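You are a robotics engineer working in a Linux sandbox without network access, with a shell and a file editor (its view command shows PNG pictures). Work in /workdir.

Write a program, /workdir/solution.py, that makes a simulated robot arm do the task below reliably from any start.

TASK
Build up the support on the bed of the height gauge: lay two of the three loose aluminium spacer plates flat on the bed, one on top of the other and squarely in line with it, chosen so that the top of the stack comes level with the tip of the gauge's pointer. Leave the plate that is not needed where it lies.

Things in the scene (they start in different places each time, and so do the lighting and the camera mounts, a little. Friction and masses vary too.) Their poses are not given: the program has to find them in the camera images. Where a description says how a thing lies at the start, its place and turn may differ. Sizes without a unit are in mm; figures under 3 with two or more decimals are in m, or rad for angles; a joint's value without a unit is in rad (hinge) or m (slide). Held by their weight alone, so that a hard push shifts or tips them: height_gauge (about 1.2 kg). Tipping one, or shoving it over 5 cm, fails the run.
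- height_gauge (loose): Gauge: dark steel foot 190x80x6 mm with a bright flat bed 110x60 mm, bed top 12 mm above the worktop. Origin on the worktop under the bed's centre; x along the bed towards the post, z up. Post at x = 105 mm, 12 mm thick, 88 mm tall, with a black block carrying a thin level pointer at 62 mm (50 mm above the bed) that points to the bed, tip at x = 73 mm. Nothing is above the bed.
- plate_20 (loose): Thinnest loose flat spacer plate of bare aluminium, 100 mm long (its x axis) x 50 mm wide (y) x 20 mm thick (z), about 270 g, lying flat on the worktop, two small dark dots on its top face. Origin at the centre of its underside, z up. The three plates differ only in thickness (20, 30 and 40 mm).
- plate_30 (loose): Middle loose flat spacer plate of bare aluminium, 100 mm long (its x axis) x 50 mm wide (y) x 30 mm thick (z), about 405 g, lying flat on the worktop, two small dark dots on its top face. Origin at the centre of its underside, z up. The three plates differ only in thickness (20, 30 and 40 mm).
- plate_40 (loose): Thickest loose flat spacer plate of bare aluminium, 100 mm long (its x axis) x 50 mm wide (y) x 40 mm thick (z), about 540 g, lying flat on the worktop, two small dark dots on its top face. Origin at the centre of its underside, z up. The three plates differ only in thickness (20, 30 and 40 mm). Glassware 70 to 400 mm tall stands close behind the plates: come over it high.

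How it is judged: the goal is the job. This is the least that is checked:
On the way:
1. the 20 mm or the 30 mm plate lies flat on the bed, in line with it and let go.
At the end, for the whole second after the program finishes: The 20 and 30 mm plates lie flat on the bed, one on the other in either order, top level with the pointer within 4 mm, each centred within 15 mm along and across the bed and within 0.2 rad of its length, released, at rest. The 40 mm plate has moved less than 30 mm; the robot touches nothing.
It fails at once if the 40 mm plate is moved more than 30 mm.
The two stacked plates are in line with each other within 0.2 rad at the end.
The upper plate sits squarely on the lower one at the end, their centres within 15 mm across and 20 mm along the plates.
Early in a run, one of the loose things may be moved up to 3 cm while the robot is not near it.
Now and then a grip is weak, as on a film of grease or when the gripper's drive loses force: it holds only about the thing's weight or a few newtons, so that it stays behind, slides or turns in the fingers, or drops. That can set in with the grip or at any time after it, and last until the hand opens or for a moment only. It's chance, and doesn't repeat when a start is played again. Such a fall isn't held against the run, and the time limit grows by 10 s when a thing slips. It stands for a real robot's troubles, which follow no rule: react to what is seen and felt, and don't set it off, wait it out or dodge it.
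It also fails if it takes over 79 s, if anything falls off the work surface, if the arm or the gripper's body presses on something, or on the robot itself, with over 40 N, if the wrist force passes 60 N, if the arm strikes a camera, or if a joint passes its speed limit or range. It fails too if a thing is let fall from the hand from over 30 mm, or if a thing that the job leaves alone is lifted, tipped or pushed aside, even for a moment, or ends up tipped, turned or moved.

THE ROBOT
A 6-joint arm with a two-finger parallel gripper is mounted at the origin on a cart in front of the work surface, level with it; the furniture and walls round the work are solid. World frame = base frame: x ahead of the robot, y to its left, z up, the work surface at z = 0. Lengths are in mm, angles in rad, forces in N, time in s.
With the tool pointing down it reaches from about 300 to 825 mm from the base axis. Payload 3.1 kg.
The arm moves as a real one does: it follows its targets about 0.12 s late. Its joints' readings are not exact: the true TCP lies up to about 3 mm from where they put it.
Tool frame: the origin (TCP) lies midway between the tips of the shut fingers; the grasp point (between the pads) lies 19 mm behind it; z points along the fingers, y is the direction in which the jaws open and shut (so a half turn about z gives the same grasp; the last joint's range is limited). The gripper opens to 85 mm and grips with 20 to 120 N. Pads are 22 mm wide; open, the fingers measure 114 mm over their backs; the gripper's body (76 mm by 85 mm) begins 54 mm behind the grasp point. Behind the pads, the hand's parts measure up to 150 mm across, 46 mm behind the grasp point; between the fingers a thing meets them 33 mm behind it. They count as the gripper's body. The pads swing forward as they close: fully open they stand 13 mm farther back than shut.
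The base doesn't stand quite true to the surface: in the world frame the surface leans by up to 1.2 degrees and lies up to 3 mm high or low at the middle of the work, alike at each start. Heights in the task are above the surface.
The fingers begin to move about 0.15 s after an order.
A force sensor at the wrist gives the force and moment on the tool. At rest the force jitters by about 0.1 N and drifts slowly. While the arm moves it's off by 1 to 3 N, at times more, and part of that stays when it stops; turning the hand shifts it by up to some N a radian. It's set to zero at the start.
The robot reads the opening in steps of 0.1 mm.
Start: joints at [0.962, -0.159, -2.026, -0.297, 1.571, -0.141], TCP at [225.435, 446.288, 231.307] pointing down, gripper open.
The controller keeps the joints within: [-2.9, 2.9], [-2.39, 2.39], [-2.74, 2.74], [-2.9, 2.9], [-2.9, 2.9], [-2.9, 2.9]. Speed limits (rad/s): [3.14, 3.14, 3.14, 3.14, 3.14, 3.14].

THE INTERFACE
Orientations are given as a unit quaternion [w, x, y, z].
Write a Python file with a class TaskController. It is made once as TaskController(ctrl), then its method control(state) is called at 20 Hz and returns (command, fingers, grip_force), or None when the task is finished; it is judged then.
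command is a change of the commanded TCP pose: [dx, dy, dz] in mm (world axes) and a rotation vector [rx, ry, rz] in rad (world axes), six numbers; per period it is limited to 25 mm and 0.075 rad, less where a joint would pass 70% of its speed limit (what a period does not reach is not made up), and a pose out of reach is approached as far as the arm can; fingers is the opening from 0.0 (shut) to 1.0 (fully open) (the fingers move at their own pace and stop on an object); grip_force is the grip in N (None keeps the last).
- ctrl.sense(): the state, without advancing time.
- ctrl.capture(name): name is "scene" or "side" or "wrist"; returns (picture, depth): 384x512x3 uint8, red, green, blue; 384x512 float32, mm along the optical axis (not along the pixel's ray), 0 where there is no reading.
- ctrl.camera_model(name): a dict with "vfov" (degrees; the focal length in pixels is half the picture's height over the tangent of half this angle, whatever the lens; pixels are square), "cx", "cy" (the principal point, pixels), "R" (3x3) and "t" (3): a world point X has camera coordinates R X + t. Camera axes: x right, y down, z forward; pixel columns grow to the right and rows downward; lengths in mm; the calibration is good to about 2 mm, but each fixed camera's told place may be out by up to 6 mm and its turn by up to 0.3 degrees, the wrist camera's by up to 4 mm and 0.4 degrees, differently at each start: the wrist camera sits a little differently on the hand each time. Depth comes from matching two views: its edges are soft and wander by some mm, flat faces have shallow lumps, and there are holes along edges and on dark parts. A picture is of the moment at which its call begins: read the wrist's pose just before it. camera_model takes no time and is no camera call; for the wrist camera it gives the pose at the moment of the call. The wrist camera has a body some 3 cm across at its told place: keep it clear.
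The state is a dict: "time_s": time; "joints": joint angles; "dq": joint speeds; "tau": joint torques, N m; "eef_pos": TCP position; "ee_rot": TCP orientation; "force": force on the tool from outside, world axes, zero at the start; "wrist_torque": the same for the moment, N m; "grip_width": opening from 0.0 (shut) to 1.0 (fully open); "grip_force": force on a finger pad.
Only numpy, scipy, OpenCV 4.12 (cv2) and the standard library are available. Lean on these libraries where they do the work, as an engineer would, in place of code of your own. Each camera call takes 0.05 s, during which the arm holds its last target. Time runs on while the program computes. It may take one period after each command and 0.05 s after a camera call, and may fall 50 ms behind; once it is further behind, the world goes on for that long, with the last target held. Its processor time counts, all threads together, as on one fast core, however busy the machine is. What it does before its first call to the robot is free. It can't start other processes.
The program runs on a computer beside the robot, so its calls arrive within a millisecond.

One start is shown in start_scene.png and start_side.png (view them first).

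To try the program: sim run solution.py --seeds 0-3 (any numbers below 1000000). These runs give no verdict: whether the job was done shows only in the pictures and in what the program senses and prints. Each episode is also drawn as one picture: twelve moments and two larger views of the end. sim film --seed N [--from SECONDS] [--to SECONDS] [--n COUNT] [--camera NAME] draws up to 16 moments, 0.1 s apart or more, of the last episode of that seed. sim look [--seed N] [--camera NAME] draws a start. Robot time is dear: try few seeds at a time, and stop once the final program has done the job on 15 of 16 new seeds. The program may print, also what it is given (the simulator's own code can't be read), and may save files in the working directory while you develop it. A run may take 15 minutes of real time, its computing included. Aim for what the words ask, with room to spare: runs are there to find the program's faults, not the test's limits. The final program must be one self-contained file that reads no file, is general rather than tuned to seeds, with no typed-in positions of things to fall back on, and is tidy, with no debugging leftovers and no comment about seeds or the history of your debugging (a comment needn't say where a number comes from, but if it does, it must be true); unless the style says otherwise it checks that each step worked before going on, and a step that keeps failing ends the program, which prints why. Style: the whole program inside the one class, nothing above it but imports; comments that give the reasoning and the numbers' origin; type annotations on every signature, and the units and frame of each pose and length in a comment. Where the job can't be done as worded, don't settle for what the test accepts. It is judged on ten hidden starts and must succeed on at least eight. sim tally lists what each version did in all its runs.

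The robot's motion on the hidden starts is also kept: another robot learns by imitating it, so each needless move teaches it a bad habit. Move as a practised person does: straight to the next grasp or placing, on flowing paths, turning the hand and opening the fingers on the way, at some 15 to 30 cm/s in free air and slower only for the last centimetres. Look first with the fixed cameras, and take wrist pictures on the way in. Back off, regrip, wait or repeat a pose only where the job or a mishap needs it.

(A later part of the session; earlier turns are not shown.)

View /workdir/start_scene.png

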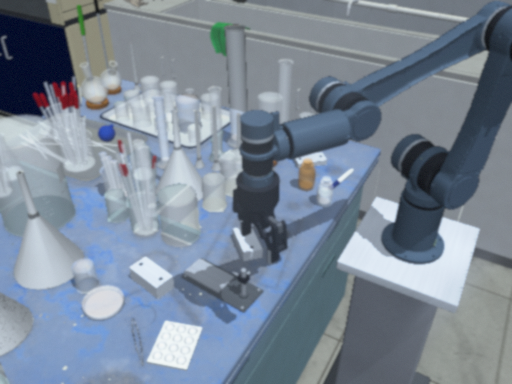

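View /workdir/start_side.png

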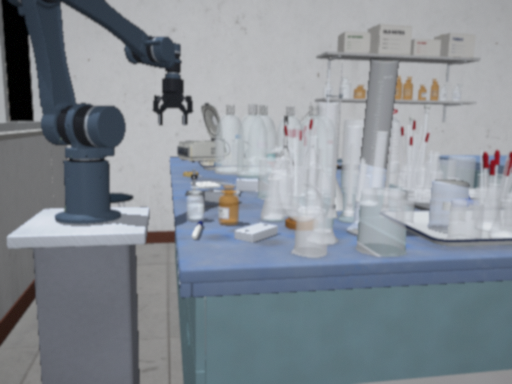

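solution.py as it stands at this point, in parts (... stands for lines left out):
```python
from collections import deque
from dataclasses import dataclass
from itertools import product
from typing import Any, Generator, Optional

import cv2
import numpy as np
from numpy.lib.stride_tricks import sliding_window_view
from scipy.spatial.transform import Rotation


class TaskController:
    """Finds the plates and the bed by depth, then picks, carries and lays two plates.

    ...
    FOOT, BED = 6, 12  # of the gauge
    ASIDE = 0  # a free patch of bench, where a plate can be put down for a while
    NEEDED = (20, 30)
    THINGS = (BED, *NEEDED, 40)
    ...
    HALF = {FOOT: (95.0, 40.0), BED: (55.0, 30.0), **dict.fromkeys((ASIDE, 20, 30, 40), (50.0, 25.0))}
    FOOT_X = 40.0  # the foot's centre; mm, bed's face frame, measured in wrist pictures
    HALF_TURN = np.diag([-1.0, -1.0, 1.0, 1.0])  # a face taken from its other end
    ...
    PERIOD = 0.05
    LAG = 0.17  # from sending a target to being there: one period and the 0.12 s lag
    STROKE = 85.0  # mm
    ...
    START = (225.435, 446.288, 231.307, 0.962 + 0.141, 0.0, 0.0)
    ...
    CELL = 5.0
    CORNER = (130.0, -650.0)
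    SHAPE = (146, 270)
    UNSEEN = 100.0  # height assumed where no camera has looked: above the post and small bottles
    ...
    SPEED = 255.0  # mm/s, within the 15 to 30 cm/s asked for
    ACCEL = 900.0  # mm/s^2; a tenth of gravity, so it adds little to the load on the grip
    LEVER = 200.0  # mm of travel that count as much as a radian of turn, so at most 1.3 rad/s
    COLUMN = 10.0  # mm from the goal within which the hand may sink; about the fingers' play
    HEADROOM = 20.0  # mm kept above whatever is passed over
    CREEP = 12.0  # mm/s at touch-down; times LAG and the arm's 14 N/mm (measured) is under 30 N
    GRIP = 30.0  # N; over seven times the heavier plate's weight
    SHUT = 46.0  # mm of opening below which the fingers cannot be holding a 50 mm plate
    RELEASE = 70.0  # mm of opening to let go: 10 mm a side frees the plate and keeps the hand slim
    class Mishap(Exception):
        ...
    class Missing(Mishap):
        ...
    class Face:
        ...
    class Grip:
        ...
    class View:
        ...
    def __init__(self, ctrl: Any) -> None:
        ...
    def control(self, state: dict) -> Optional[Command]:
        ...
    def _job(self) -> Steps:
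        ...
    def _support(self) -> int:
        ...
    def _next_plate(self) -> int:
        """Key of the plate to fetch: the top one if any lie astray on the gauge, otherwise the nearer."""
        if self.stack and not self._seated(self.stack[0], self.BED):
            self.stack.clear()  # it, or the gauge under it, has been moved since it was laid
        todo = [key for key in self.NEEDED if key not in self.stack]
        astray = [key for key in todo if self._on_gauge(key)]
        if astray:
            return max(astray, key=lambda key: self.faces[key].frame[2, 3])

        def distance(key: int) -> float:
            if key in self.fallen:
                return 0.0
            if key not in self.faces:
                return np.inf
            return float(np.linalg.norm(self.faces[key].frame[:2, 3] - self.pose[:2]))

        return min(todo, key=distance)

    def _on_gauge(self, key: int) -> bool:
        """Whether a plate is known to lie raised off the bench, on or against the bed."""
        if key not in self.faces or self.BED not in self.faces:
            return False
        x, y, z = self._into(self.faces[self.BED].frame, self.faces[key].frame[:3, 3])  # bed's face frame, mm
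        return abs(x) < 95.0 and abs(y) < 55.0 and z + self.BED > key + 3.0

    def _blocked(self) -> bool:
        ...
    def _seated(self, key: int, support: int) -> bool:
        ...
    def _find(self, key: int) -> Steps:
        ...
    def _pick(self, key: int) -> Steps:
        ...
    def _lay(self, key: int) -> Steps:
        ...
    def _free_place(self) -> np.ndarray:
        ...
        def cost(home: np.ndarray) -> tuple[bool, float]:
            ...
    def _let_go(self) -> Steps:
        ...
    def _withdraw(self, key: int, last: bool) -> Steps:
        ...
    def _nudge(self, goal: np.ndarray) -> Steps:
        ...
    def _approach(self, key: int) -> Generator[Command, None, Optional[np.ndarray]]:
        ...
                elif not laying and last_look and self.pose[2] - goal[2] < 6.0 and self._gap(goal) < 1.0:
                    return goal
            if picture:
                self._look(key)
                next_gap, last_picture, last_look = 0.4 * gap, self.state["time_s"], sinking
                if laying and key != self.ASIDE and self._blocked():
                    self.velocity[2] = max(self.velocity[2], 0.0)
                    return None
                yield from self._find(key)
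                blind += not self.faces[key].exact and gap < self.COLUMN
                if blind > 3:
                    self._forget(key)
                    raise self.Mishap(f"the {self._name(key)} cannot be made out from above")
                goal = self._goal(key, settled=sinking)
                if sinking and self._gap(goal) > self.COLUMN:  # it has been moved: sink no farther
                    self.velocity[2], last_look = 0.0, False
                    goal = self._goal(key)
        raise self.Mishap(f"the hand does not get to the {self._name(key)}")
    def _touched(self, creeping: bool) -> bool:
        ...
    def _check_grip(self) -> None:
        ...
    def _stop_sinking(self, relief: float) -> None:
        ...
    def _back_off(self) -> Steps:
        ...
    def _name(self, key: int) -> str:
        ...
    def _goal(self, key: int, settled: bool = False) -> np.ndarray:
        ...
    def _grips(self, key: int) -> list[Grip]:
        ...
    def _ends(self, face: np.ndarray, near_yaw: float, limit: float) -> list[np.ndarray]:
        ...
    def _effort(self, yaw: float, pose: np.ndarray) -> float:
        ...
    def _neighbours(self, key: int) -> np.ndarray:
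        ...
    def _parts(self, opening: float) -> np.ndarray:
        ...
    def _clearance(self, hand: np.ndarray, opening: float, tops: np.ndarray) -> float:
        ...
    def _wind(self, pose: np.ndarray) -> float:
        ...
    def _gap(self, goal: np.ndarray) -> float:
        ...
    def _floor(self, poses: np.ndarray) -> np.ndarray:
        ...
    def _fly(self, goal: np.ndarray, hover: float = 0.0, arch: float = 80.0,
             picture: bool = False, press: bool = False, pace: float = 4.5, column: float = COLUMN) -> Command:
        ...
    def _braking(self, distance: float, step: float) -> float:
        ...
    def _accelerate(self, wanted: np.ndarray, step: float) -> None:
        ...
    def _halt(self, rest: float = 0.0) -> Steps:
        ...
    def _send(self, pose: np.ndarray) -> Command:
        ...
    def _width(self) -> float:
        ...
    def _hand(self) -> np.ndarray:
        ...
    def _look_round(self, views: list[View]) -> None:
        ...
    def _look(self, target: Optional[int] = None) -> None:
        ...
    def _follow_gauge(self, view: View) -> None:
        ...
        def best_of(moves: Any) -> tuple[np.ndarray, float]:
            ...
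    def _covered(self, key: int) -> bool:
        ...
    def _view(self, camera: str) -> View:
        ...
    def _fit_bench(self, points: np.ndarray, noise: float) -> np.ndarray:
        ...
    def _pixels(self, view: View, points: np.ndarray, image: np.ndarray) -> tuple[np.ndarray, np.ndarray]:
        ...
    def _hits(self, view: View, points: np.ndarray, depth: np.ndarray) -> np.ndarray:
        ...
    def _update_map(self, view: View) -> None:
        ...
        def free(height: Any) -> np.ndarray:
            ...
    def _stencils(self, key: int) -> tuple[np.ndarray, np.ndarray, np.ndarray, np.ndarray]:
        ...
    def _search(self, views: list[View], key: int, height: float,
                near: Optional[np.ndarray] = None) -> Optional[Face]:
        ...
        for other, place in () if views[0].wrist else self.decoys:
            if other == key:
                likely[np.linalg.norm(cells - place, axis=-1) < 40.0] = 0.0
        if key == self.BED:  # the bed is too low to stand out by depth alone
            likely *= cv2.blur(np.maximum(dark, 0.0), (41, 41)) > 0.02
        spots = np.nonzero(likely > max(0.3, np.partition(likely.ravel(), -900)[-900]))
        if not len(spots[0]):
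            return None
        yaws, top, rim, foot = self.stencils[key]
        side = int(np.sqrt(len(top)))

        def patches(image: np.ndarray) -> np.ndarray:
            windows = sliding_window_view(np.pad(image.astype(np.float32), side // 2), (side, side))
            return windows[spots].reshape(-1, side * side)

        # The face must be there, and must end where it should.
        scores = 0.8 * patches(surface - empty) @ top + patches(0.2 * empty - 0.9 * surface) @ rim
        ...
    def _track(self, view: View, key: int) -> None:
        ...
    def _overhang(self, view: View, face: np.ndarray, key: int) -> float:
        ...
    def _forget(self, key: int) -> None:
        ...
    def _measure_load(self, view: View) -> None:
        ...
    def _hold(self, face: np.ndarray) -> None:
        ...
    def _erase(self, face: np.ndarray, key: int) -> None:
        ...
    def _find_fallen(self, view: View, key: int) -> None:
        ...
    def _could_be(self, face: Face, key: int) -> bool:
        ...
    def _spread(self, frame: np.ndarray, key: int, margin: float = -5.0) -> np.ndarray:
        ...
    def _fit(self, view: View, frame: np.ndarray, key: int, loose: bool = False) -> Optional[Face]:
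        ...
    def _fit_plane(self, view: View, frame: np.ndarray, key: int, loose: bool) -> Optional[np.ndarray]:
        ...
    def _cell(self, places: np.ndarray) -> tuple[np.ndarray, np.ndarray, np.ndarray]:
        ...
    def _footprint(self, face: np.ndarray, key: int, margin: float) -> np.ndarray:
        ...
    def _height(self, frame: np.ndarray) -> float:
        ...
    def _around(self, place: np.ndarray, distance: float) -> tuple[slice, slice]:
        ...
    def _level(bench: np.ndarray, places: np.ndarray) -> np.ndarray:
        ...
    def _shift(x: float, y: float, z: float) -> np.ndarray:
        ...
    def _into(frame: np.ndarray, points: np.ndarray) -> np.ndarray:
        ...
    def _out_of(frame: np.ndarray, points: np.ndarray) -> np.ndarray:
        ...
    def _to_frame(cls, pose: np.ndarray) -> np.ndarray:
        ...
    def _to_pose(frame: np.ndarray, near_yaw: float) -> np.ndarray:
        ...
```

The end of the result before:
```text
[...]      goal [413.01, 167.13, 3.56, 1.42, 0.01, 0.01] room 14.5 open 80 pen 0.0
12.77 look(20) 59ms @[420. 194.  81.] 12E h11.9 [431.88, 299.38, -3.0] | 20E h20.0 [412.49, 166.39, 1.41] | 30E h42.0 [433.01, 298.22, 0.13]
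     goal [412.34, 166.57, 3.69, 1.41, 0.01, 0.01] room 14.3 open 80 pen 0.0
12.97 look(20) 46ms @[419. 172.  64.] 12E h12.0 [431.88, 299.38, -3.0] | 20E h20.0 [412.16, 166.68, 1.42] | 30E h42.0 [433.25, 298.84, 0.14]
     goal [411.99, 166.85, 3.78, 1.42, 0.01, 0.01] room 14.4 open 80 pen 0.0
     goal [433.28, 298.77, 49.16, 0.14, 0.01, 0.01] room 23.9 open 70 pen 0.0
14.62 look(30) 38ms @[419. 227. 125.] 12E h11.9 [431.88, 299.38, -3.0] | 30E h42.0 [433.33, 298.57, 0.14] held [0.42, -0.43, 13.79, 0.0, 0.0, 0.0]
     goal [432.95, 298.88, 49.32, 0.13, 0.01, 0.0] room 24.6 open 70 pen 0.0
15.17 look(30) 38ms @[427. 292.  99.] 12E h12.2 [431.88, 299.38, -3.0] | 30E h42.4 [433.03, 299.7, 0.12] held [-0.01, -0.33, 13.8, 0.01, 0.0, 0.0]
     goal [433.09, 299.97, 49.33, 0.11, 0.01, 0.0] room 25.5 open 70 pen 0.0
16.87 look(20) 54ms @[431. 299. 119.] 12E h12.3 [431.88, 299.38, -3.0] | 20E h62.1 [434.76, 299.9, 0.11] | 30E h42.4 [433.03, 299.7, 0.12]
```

```bash
cd /workdir && cat > e15.py <<'E'
exec(open('ed.py').read())
rep('''                    return None
                yield from self._find(key)
''','''                    return None
                if not laying and self._stack_upset():
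                    raise self.Mishap(f"the {self._name(self.stack[0])} is no longer in line with the bed")
                yield from self._find(key)
''')
rep('''        if self.stack and not self._seated(self.stack[0], self.BED):
            self.stack.clear()  # it, or the gauge under it, has been moved since it was laid
''','''        if self._stack_upset():
            self.stack.clear()
''')
rep('''    def _on_gauge(self''','''    def _stack_upset(self) -> bool:
        """Whether the lower plate, or the gauge under it, has been moved since it was laid."""
        return bool(self.stack) and not self._seated(self.stack[0], self.BED)

    def _on_gauge(self''')
save()
E
python e15.py; cat solution.py wrap.txt > dev.py; sim run dev.py --seeds 114 | grep -v seated; awk 'length>120' solution.py; python -m pyflakes solution.py
```

```text
seed 114: ran (16.9 s, 0.1 s of it while the program computed)
  peaks (forces smoothed over 0.04 s; joint_speed as a share of its limit): {'wrist_N': 6.59, 'joint_speed': 0.56}
  printed:
    6.7 s: the 30 mm plate is no longer in line with the bed
    Done: the stack is in line with the bed and level with the pointer.
    log r5760063 [(30, 14, 0), (12, 14, 0), (30, 15, 0), (12, 10, 0), (20, 14, 0), (30, 24, 0)]
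seed 114 drawn, picture: /workdir/pics/film_43_114.png
1 run
```

```bash
cd /workdir && cp solution.py v2.py && sim run solution.py --seeds 200-203; cat > mont.py <<'E'
import sys,glob,cv2,numpy as np,re
T=[]
for s in sys.argv[1:]:
    f=max(glob.glob('pics/film_*_%s.png'%s),key=lambda p:int(p.split('_')[1]))
    im=cv2.resize(cv2.imread(f)[675:,:600],(480,360),interpolation=cv2.INTER_AREA)
    cv2.putText(im,s,(5,45),0,1,(0,0,255),2);T.append(im)
while len(T)%3:T.append(T[0]*0)
cv2.imwrite('b.png',np.vstack([np.hstack(T[i:i+3]) for i in range(0,len(T),3)]))
E
python mont.py 114 200 201 202 203
```

View /workdir/b.png

```text
seed 200: ran (14.27 s, 0.17 s of it while the program computed)
  peaks (forces smoothed over 0.04 s; joint_speed as a share of its limit): {'wrist_N': 5.28, 'joint_speed': 0.35}
  printed:
    Done: the stack is in line with the bed and level with the pointer.
seed 201: ran (13.61 s, 0.11 s of it while the program computed)
  peaks (forces smoothed over 0.04 s; joint_speed as a share of its limit): {'wrist_N': 6.9, 'joint_speed': 0.39}
  printed:
    Done: the stack is in line with the bed and level with the pointer.
seed 202: ran (13.54 s, 0.14 s of it while the program computed)
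  peaks (forces smoothed over 0.04 s; joint_speed as a share of its limit): {'wrist_N': 6.69, 'joint_speed': 0.39}
  printed:
    Done: the stack is in line with the bed and level with the pointer.
seed 203: ran (16.19 s, 0.14 s of it while the program computed)
  peaks (forces smoothed over 0.04 s; joint_speed as a share of its limit): {'wrist_N': 6.88, 'joint_speed': 0.53}
  printed:
    Done: the stack is in line with the bed and level with the pointer.
seed 200 drawn, picture: /workdir/pics/film_47_200.png
seed 201 drawn, picture: /workdir/pics/film_47_201.png
seed 202 drawn, picture: /workdir/pics/film_47_202.png
seed 203 drawn, picture: /workdir/pics/film_47_203.png
4 run
```

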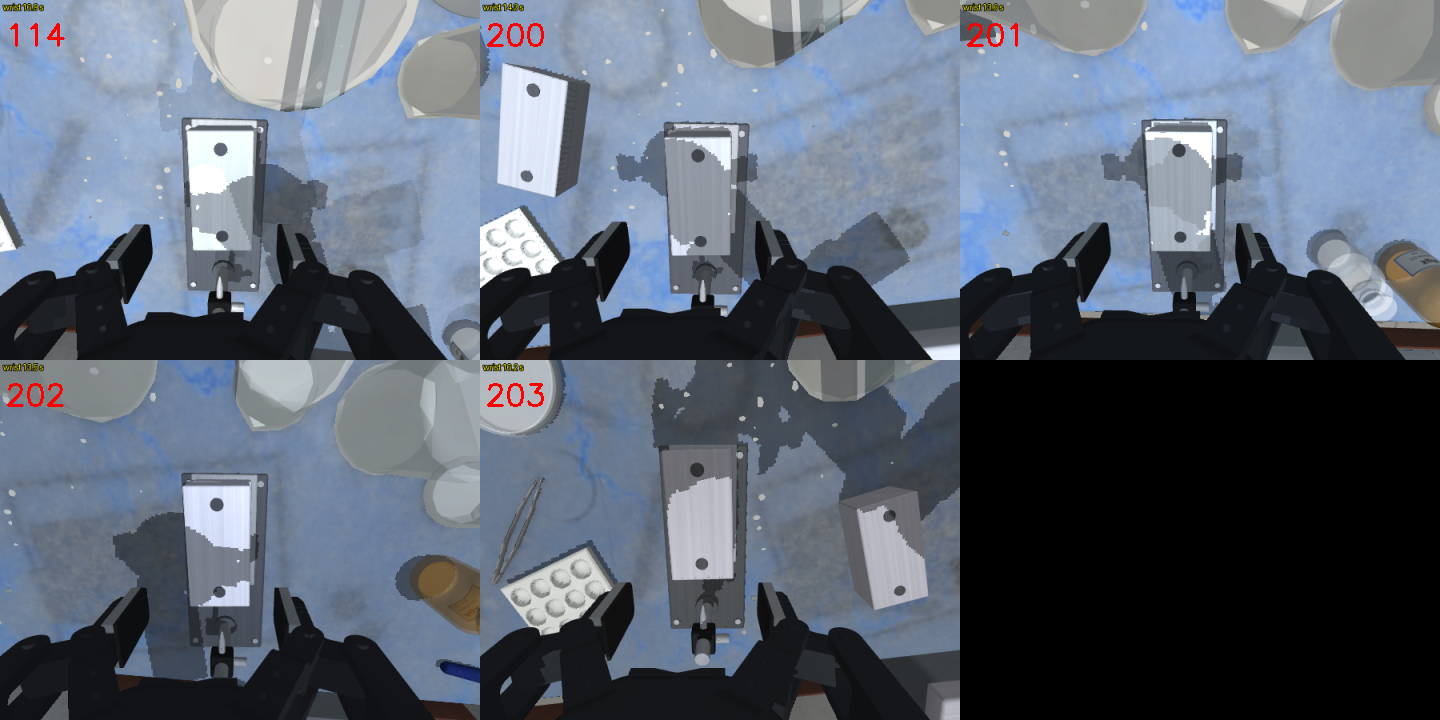

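```bash
cd /workdir && sim run solution.py --seeds 204-209 | grep -v drawn; python mont.py 204 205 206 207 208 209
```

View /workdir/b.png

```text
seed 204: ran (17.95 s, 0.1 s of it while the program computed)
  peaks (forces smoothed over 0.04 s; joint_speed as a share of its limit): {'wrist_N': 6.92, 'joint_speed': 0.52}
  printed:
    Done: the stack is in line with the bed and level with the pointer.
seed 205: ran (15.71 s, 0.11 s of it while the program computed)
  peaks (forces smoothed over 0.04 s; joint_speed as a share of its limit): {'wrist_N': 6.31, 'joint_speed': 0.33}
  printed:
    Done: the stack is in line with the bed and level with the pointer.
seed 206: ran (11.75 s, 0.05 s of it while the program computed)
  peaks (forces smoothed over 0.04 s; joint_speed as a share of its limit): {'wrist_N': 6.85, 'joint_speed': 0.52}
  printed:
    Done: the stack is in line with the bed and level with the pointer.
seed 207: ran (11.67 s, 0.07 s of it while the program computed)
  peaks (forces smoothed over 0.04 s; joint_speed as a share of its limit): {'wrist_N': 6.94, 'joint_speed': 0.37}
  printed:
    Done: the stack is in line with the bed and level with the pointer.
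seed 208: ran (15.06 s, 0.06 s of it while the program computed)
  peaks (forces smoothed over 0.04 s; joint_speed as a share of its limit): {'wrist_N': 6.74, 'joint_speed': 0.38}
  printed:
    Done: the stack is in line with the bed and level with the pointer.
seed 209: ran (12.5 s)
  peaks (forces smoothed over 0.04 s; joint_speed as a share of its limit): {'wrist_N': 6.19, 'joint_speed': 0.31}
  printed:
    Done: the stack is in line with the bed and level with the pointer.
6 run
```

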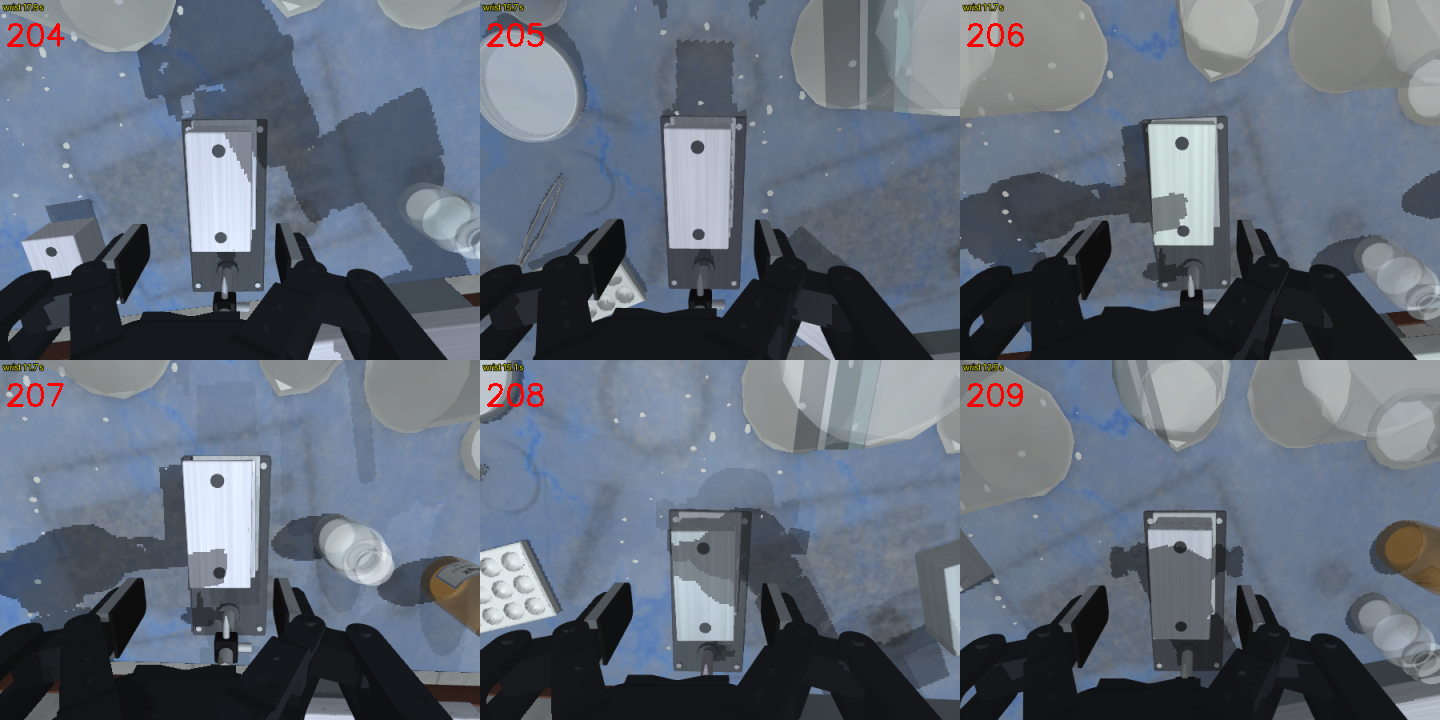

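```bash
cd /workdir && sim run solution.py --seeds 210-215 | grep -v drawn; python mont.py 210 211 212 213 214 215
```

View /workdir/b.png

```text
seed 210: ran (15.5 s)
  peaks (forces smoothed over 0.04 s; joint_speed as a share of its limit): {'wrist_N': 7.23, 'joint_speed': 0.58}
  printed:
    Done: the stack is in line with the bed and level with the pointer.
seed 211: ran (10.7 s)
  peaks (forces smoothed over 0.04 s; joint_speed as a share of its limit): {'wrist_N': 5.9, 'joint_speed': 0.34}
  printed:
    Done: the stack is in line with the bed and level with the pointer.
seed 212: ran (11.36 s, 0.06 s of it while the program computed)
  peaks (forces smoothed over 0.04 s; joint_speed as a share of its limit): {'wrist_N': 6.96, 'joint_speed': 0.4}
  printed:
    Done: the stack is in line with the bed and level with the pointer.
seed 213: ran (12.92 s, 0.27 s of it while the program computed)
  peaks (forces smoothed over 0.04 s; joint_speed as a share of its limit): {'wrist_N': 9.54, 'joint_speed': 0.39}
  printed:
    Done: the stack is in line with the bed and level with the pointer.
seed 214: ran (16.0 s)
  peaks (forces smoothed over 0.04 s; joint_speed as a share of its limit): {'wrist_N': 7.23, 'joint_speed': 0.44}
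  printed:
    Done: the stack is in line with the bed and level with the pointer.
seed 215: ran (11.05 s)
  peaks (forces smoothed over 0.04 s; joint_speed as a share of its limit): {'wrist_N': 5.93, 'joint_speed': 0.38}
  printed:
    Done: the stack is in line with the bed and level with the pointer.
6 run
```

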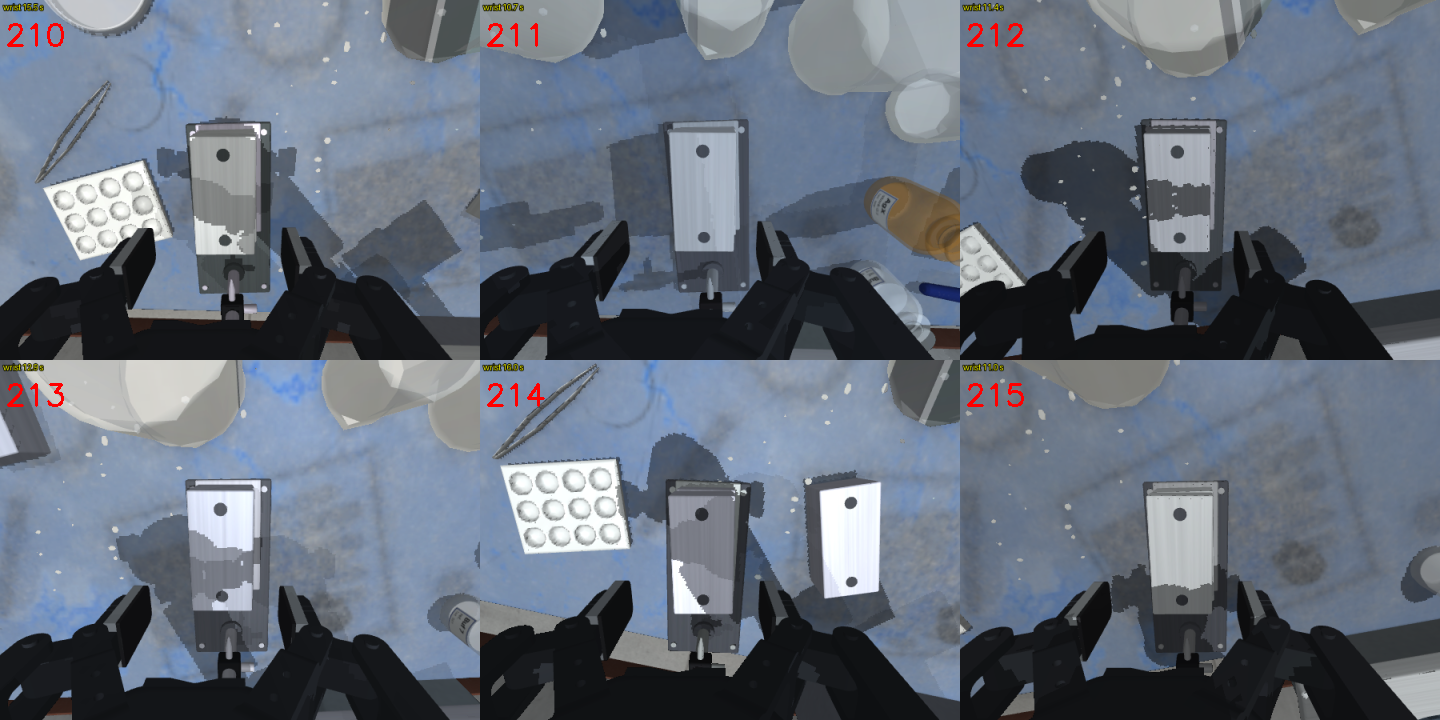

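```bash
cd /workdir && cmp solution.py v2.py && echo same; sim tally | tail -25; awk 'length>120' solution.py; grep -niE 'seed|debug|todo:|open\(' solution.py; python - <<'E'
import ast,re
s=open('solution.py').read();t=ast.parse(s)
print([type(n).__name__ for n in t.body],len(s.splitlines()))
for f in ast.walk(t):
    if isinstance(f,ast.FunctionDef):
        if f.returns is None or any(a.annotation is None for a in f.args.args if a.arg not in('self','cls')): print('unannotated',f.name)
        if len(re.findall(r'\b'+f.name+r'\b',s))<2: print('unused',f.name)
for n in set(re.findall(r'\b[A-Z_]{3,}\b',s))|set(re.findall(r'self\.(\w+)',s))|{'deque','product','sliding_window_view','Optional'}:
    if len(re.findall(r'\b'+n+r'\b',s))<2: print('once',n)
E
cp $(ls -t pics/film_*_204.png | head -1) a.png
```

View /workdir/a.png

```text
same
versions 1-2: 7 runs
version 3, dev.py: 1 runs, on seeds 3; peak wrist force 7 N, highest fall 0 mm, largest shift of a thing to be left alone 0 mm
version 4, dev.py: 4 runs, on seeds 0-2,5; peak wrist force 10 N, highest fall 0 mm, largest shift of a thing to be left alone 0 mm
version 5, dev.py: 6 runs, on seeds 6-11; peak wrist force 11 N, highest fall 0 mm, largest shift of a thing to be left alone 0 mm
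version 6, dev.py: 3 runs, on seeds 7-9; peak wrist force 8 N, highest fall 0 mm, largest shift of a thing to be left alone 0 mm
version 7, devA.py: 1 runs, on seeds 8; peak wrist force 7 N, highest fall 53 mm, largest shift of a thing to be left alone 1 mm
version 8, devA.py: 1 runs, on seeds 3; peak wrist force 6 N, highest fall 63 mm, largest shift of a thing to be left alone 0 mm
version 9, devB.py: 1 runs, on seeds 11; peak wrist force 10 N, highest fall 52 mm, largest shift of a thing to be left alone 0 mm
version 10, solution.py: 16 runs, on seeds 100-115; peak wrist force 14 N, highest fall 0 mm, largest shift of a thing to be left alone 0 mm
version 11, dev.py: 1 runs, on seeds 114; peak wrist force 5 N, highest fall 0 mm, largest shift of a thing to be left alone 0 mm
version 12, dev.py: 1 runs, on seeds 114; peak wrist force 5 N, highest fall 0 mm, largest shift of a thing to be left alone 0 mm
version 13, dev.py: 1 runs, on seeds 114; peak wrist force 7 N, highest fall 0 mm, largest shift of a thing to be left alone 0 mm
version 14, solution.py as it stands: 16 runs, on seeds 200-215; peak wrist force 10 N, highest fall 0 mm, largest shift of a thing to be left alone 1 mm
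['ImportFrom', 'ImportFrom', 'ImportFrom', 'ImportFrom', 'Import', 'Import', 'ImportFrom', 'ImportFrom', 'ClassDef'] 1143
unused __init__
unused control
once BORDER_CONSTANT
once CC_STAT_AREA
once MORPH_GRADIENT
```

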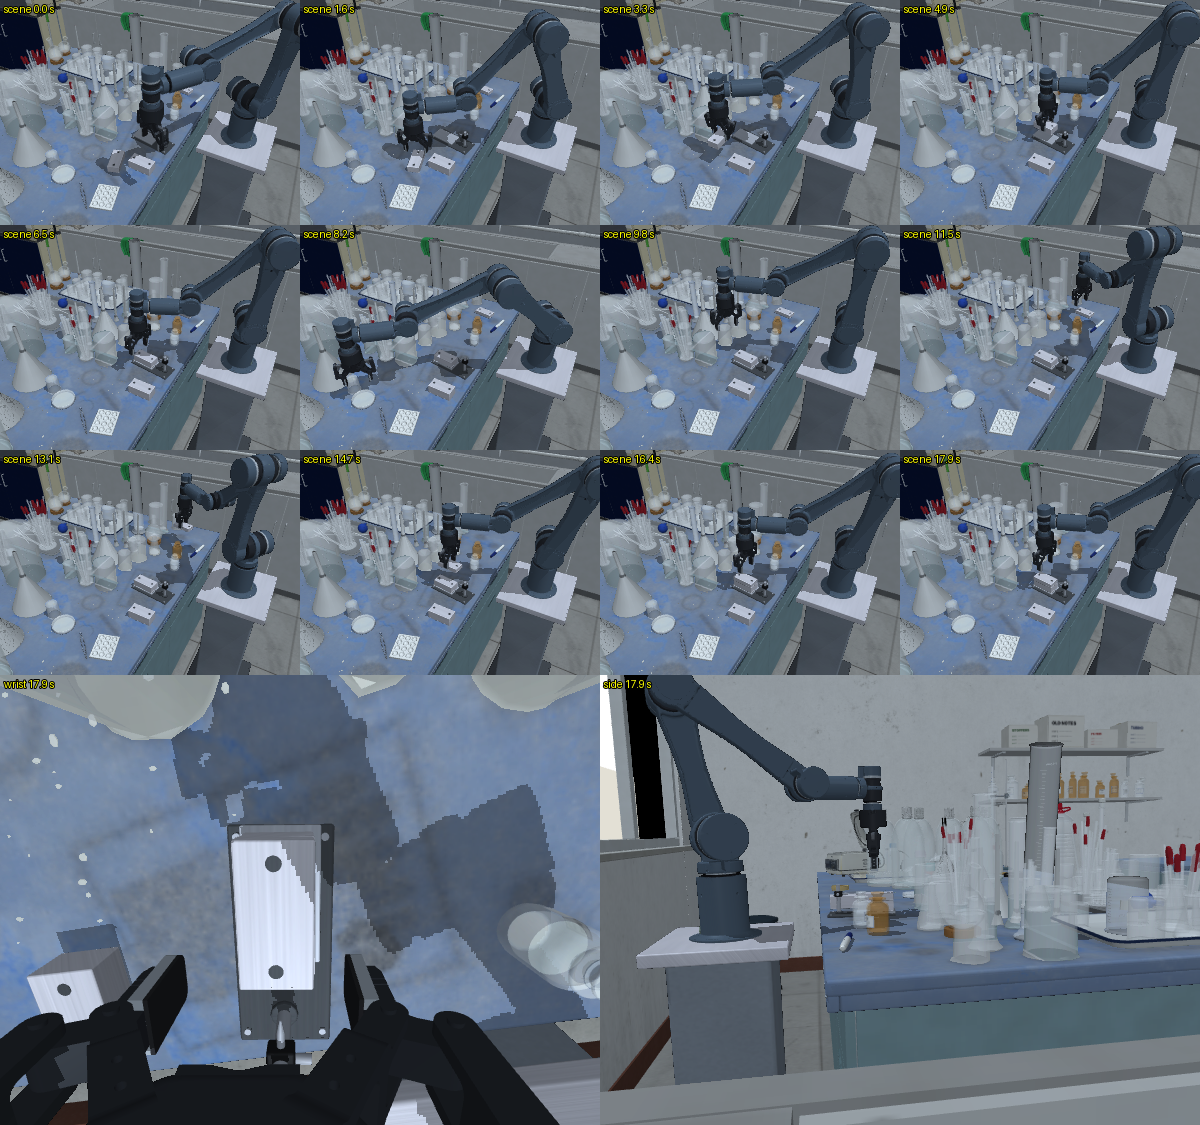

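```bash
cd /workdir && python - <<'E'
import glob,cv2,numpy as np
def g(s):
    f=max(glob.glob('pics/film_*_%s.png'%s),key=lambda p:int(p.split('_')[1]))
    im=cv2.imread(f)[:675]
    t=[im[r*225:(r+1)*225,c*300:(c+1)*300] for r in range(3) for c in range(4)]
    im=np.vstack([np.hstack(t[:6]),np.hstack(t[6:])]).copy()
    cv2.putText(im,str(s),(5,45),0,1,(0,0,255),2);return im
cv2.imwrite('a.png',np.vstack([g(s) for s in (203,205,208)]))
cv2.imwrite('b.png',np.vstack([g(s) for s in (210,214,213)]))
E
sim tally --help 2>&1 | head
```

View /workdir/a.png

View /workdir/b.png

```text
usage: sim tally [-h] [program]

positional arguments:
  program

options:
  -h, --help  show this help message and exit
```

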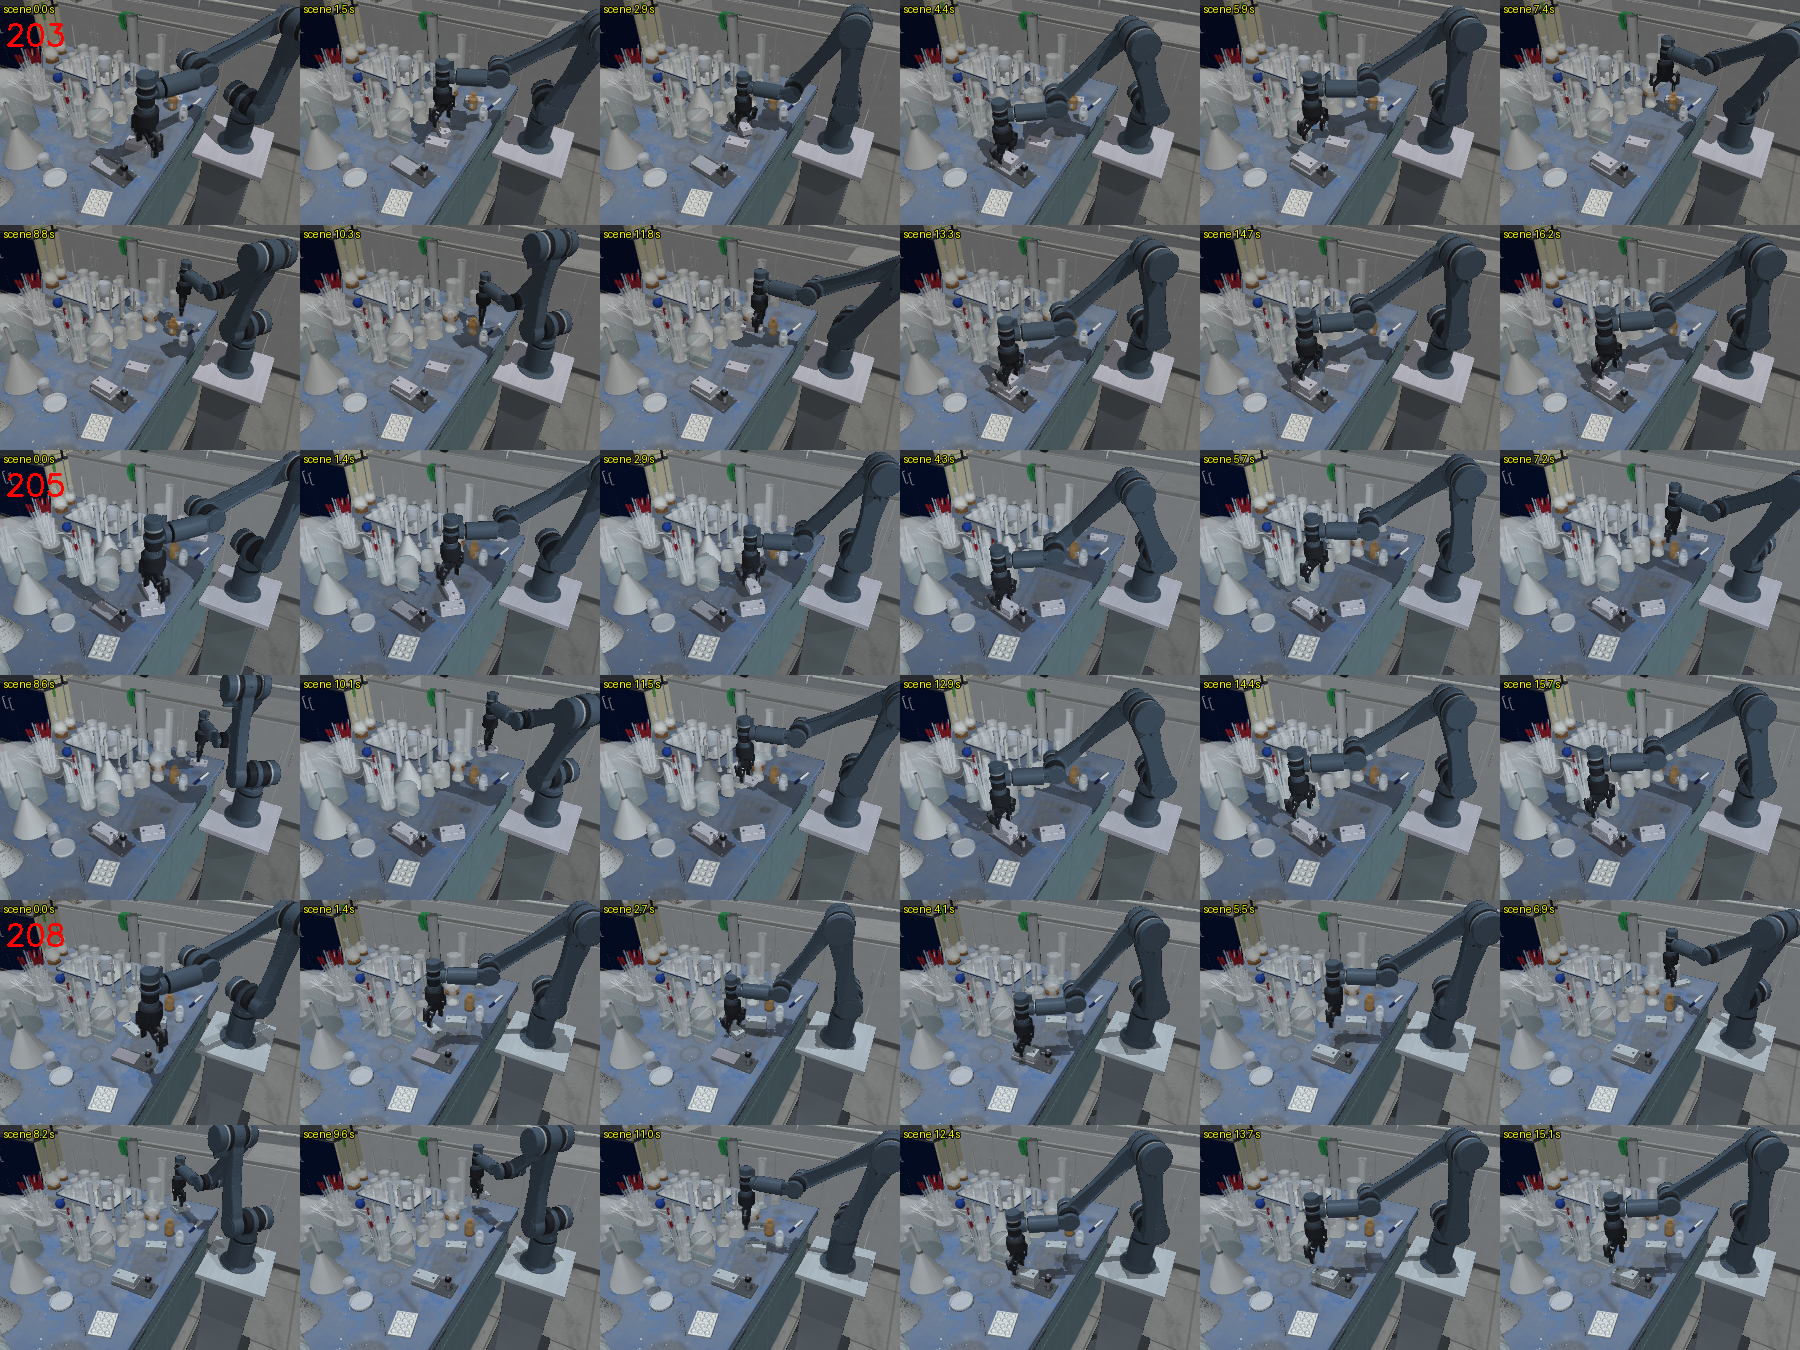

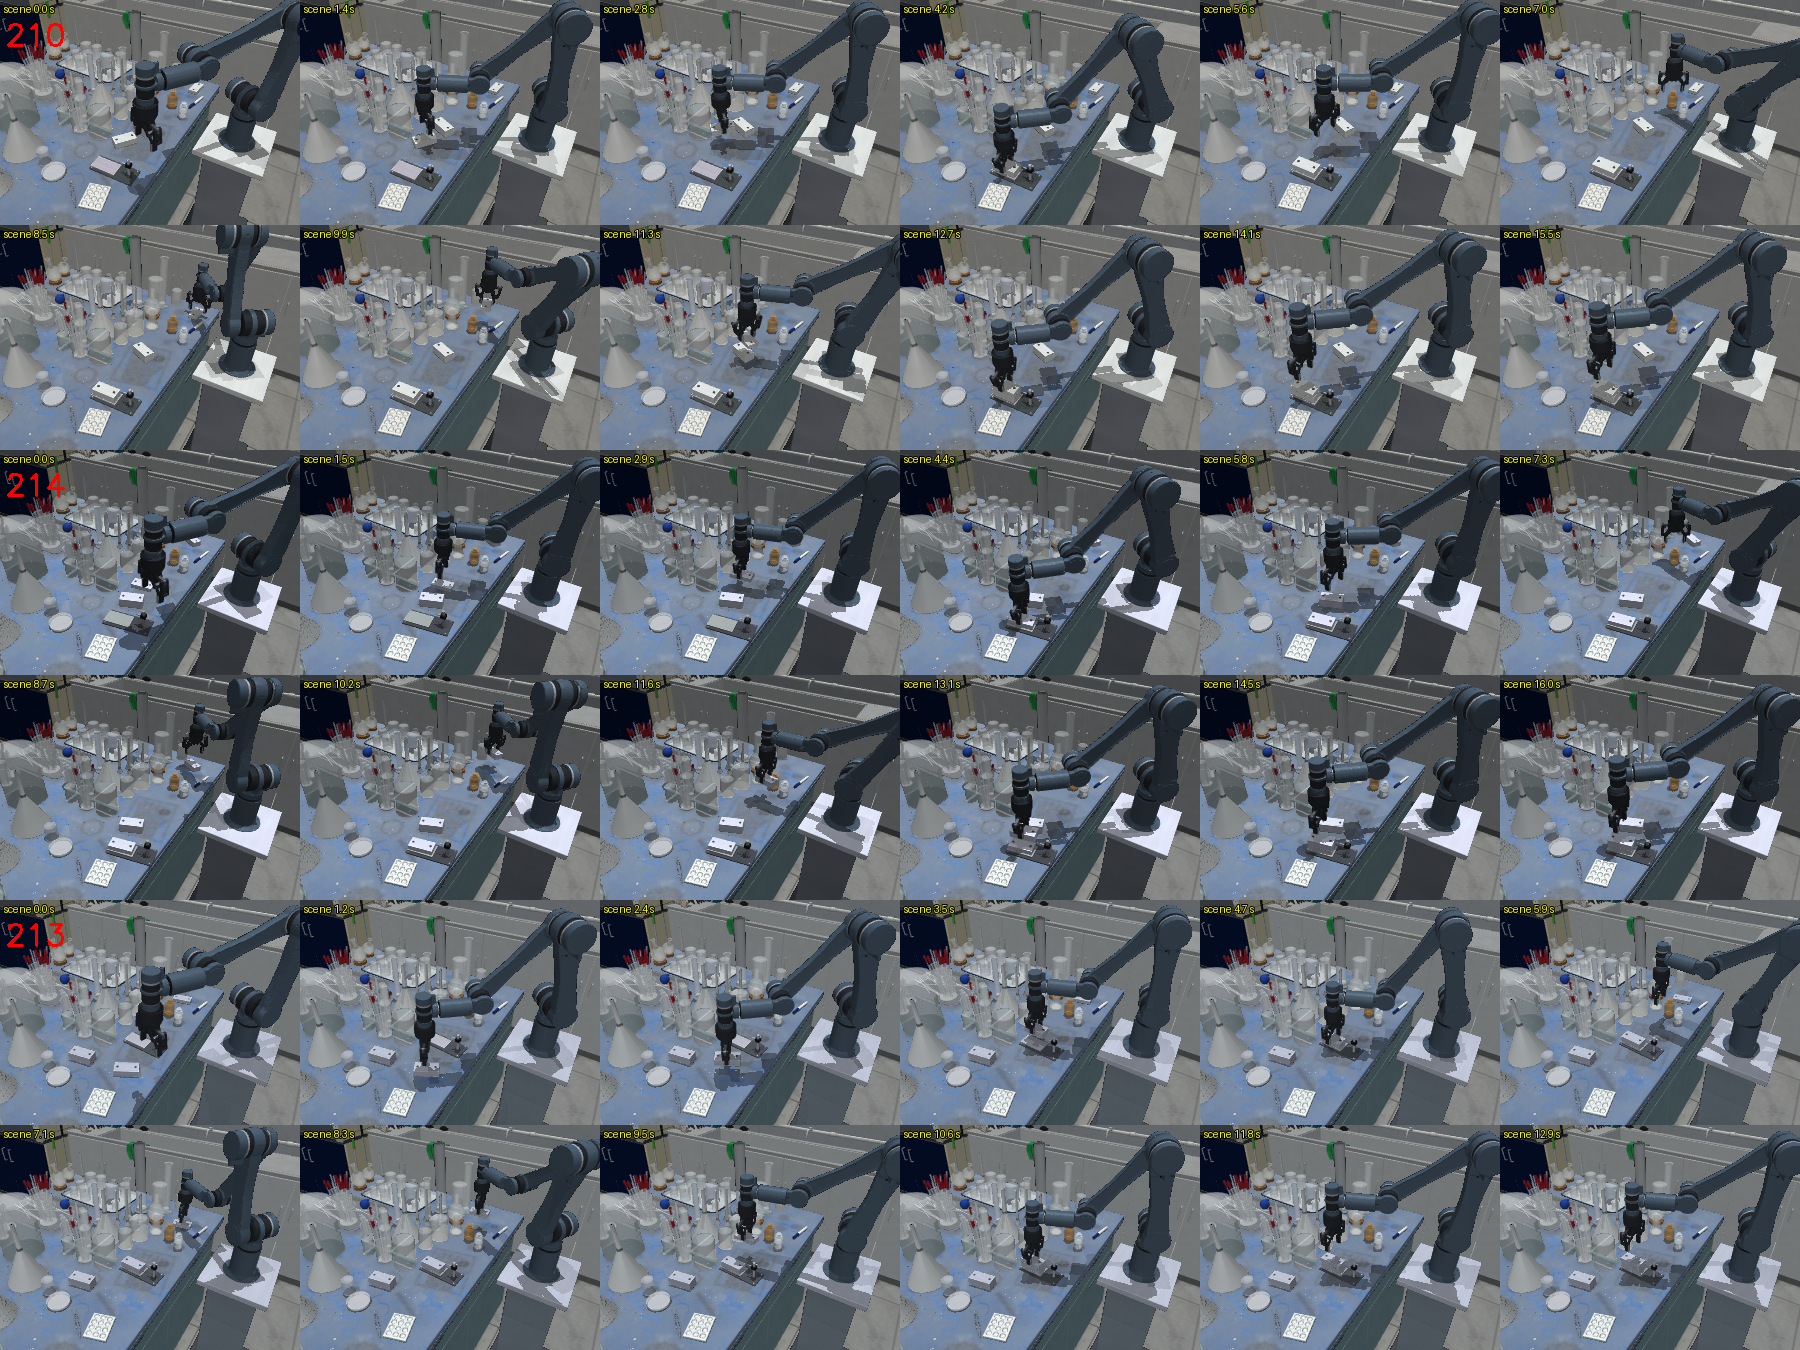

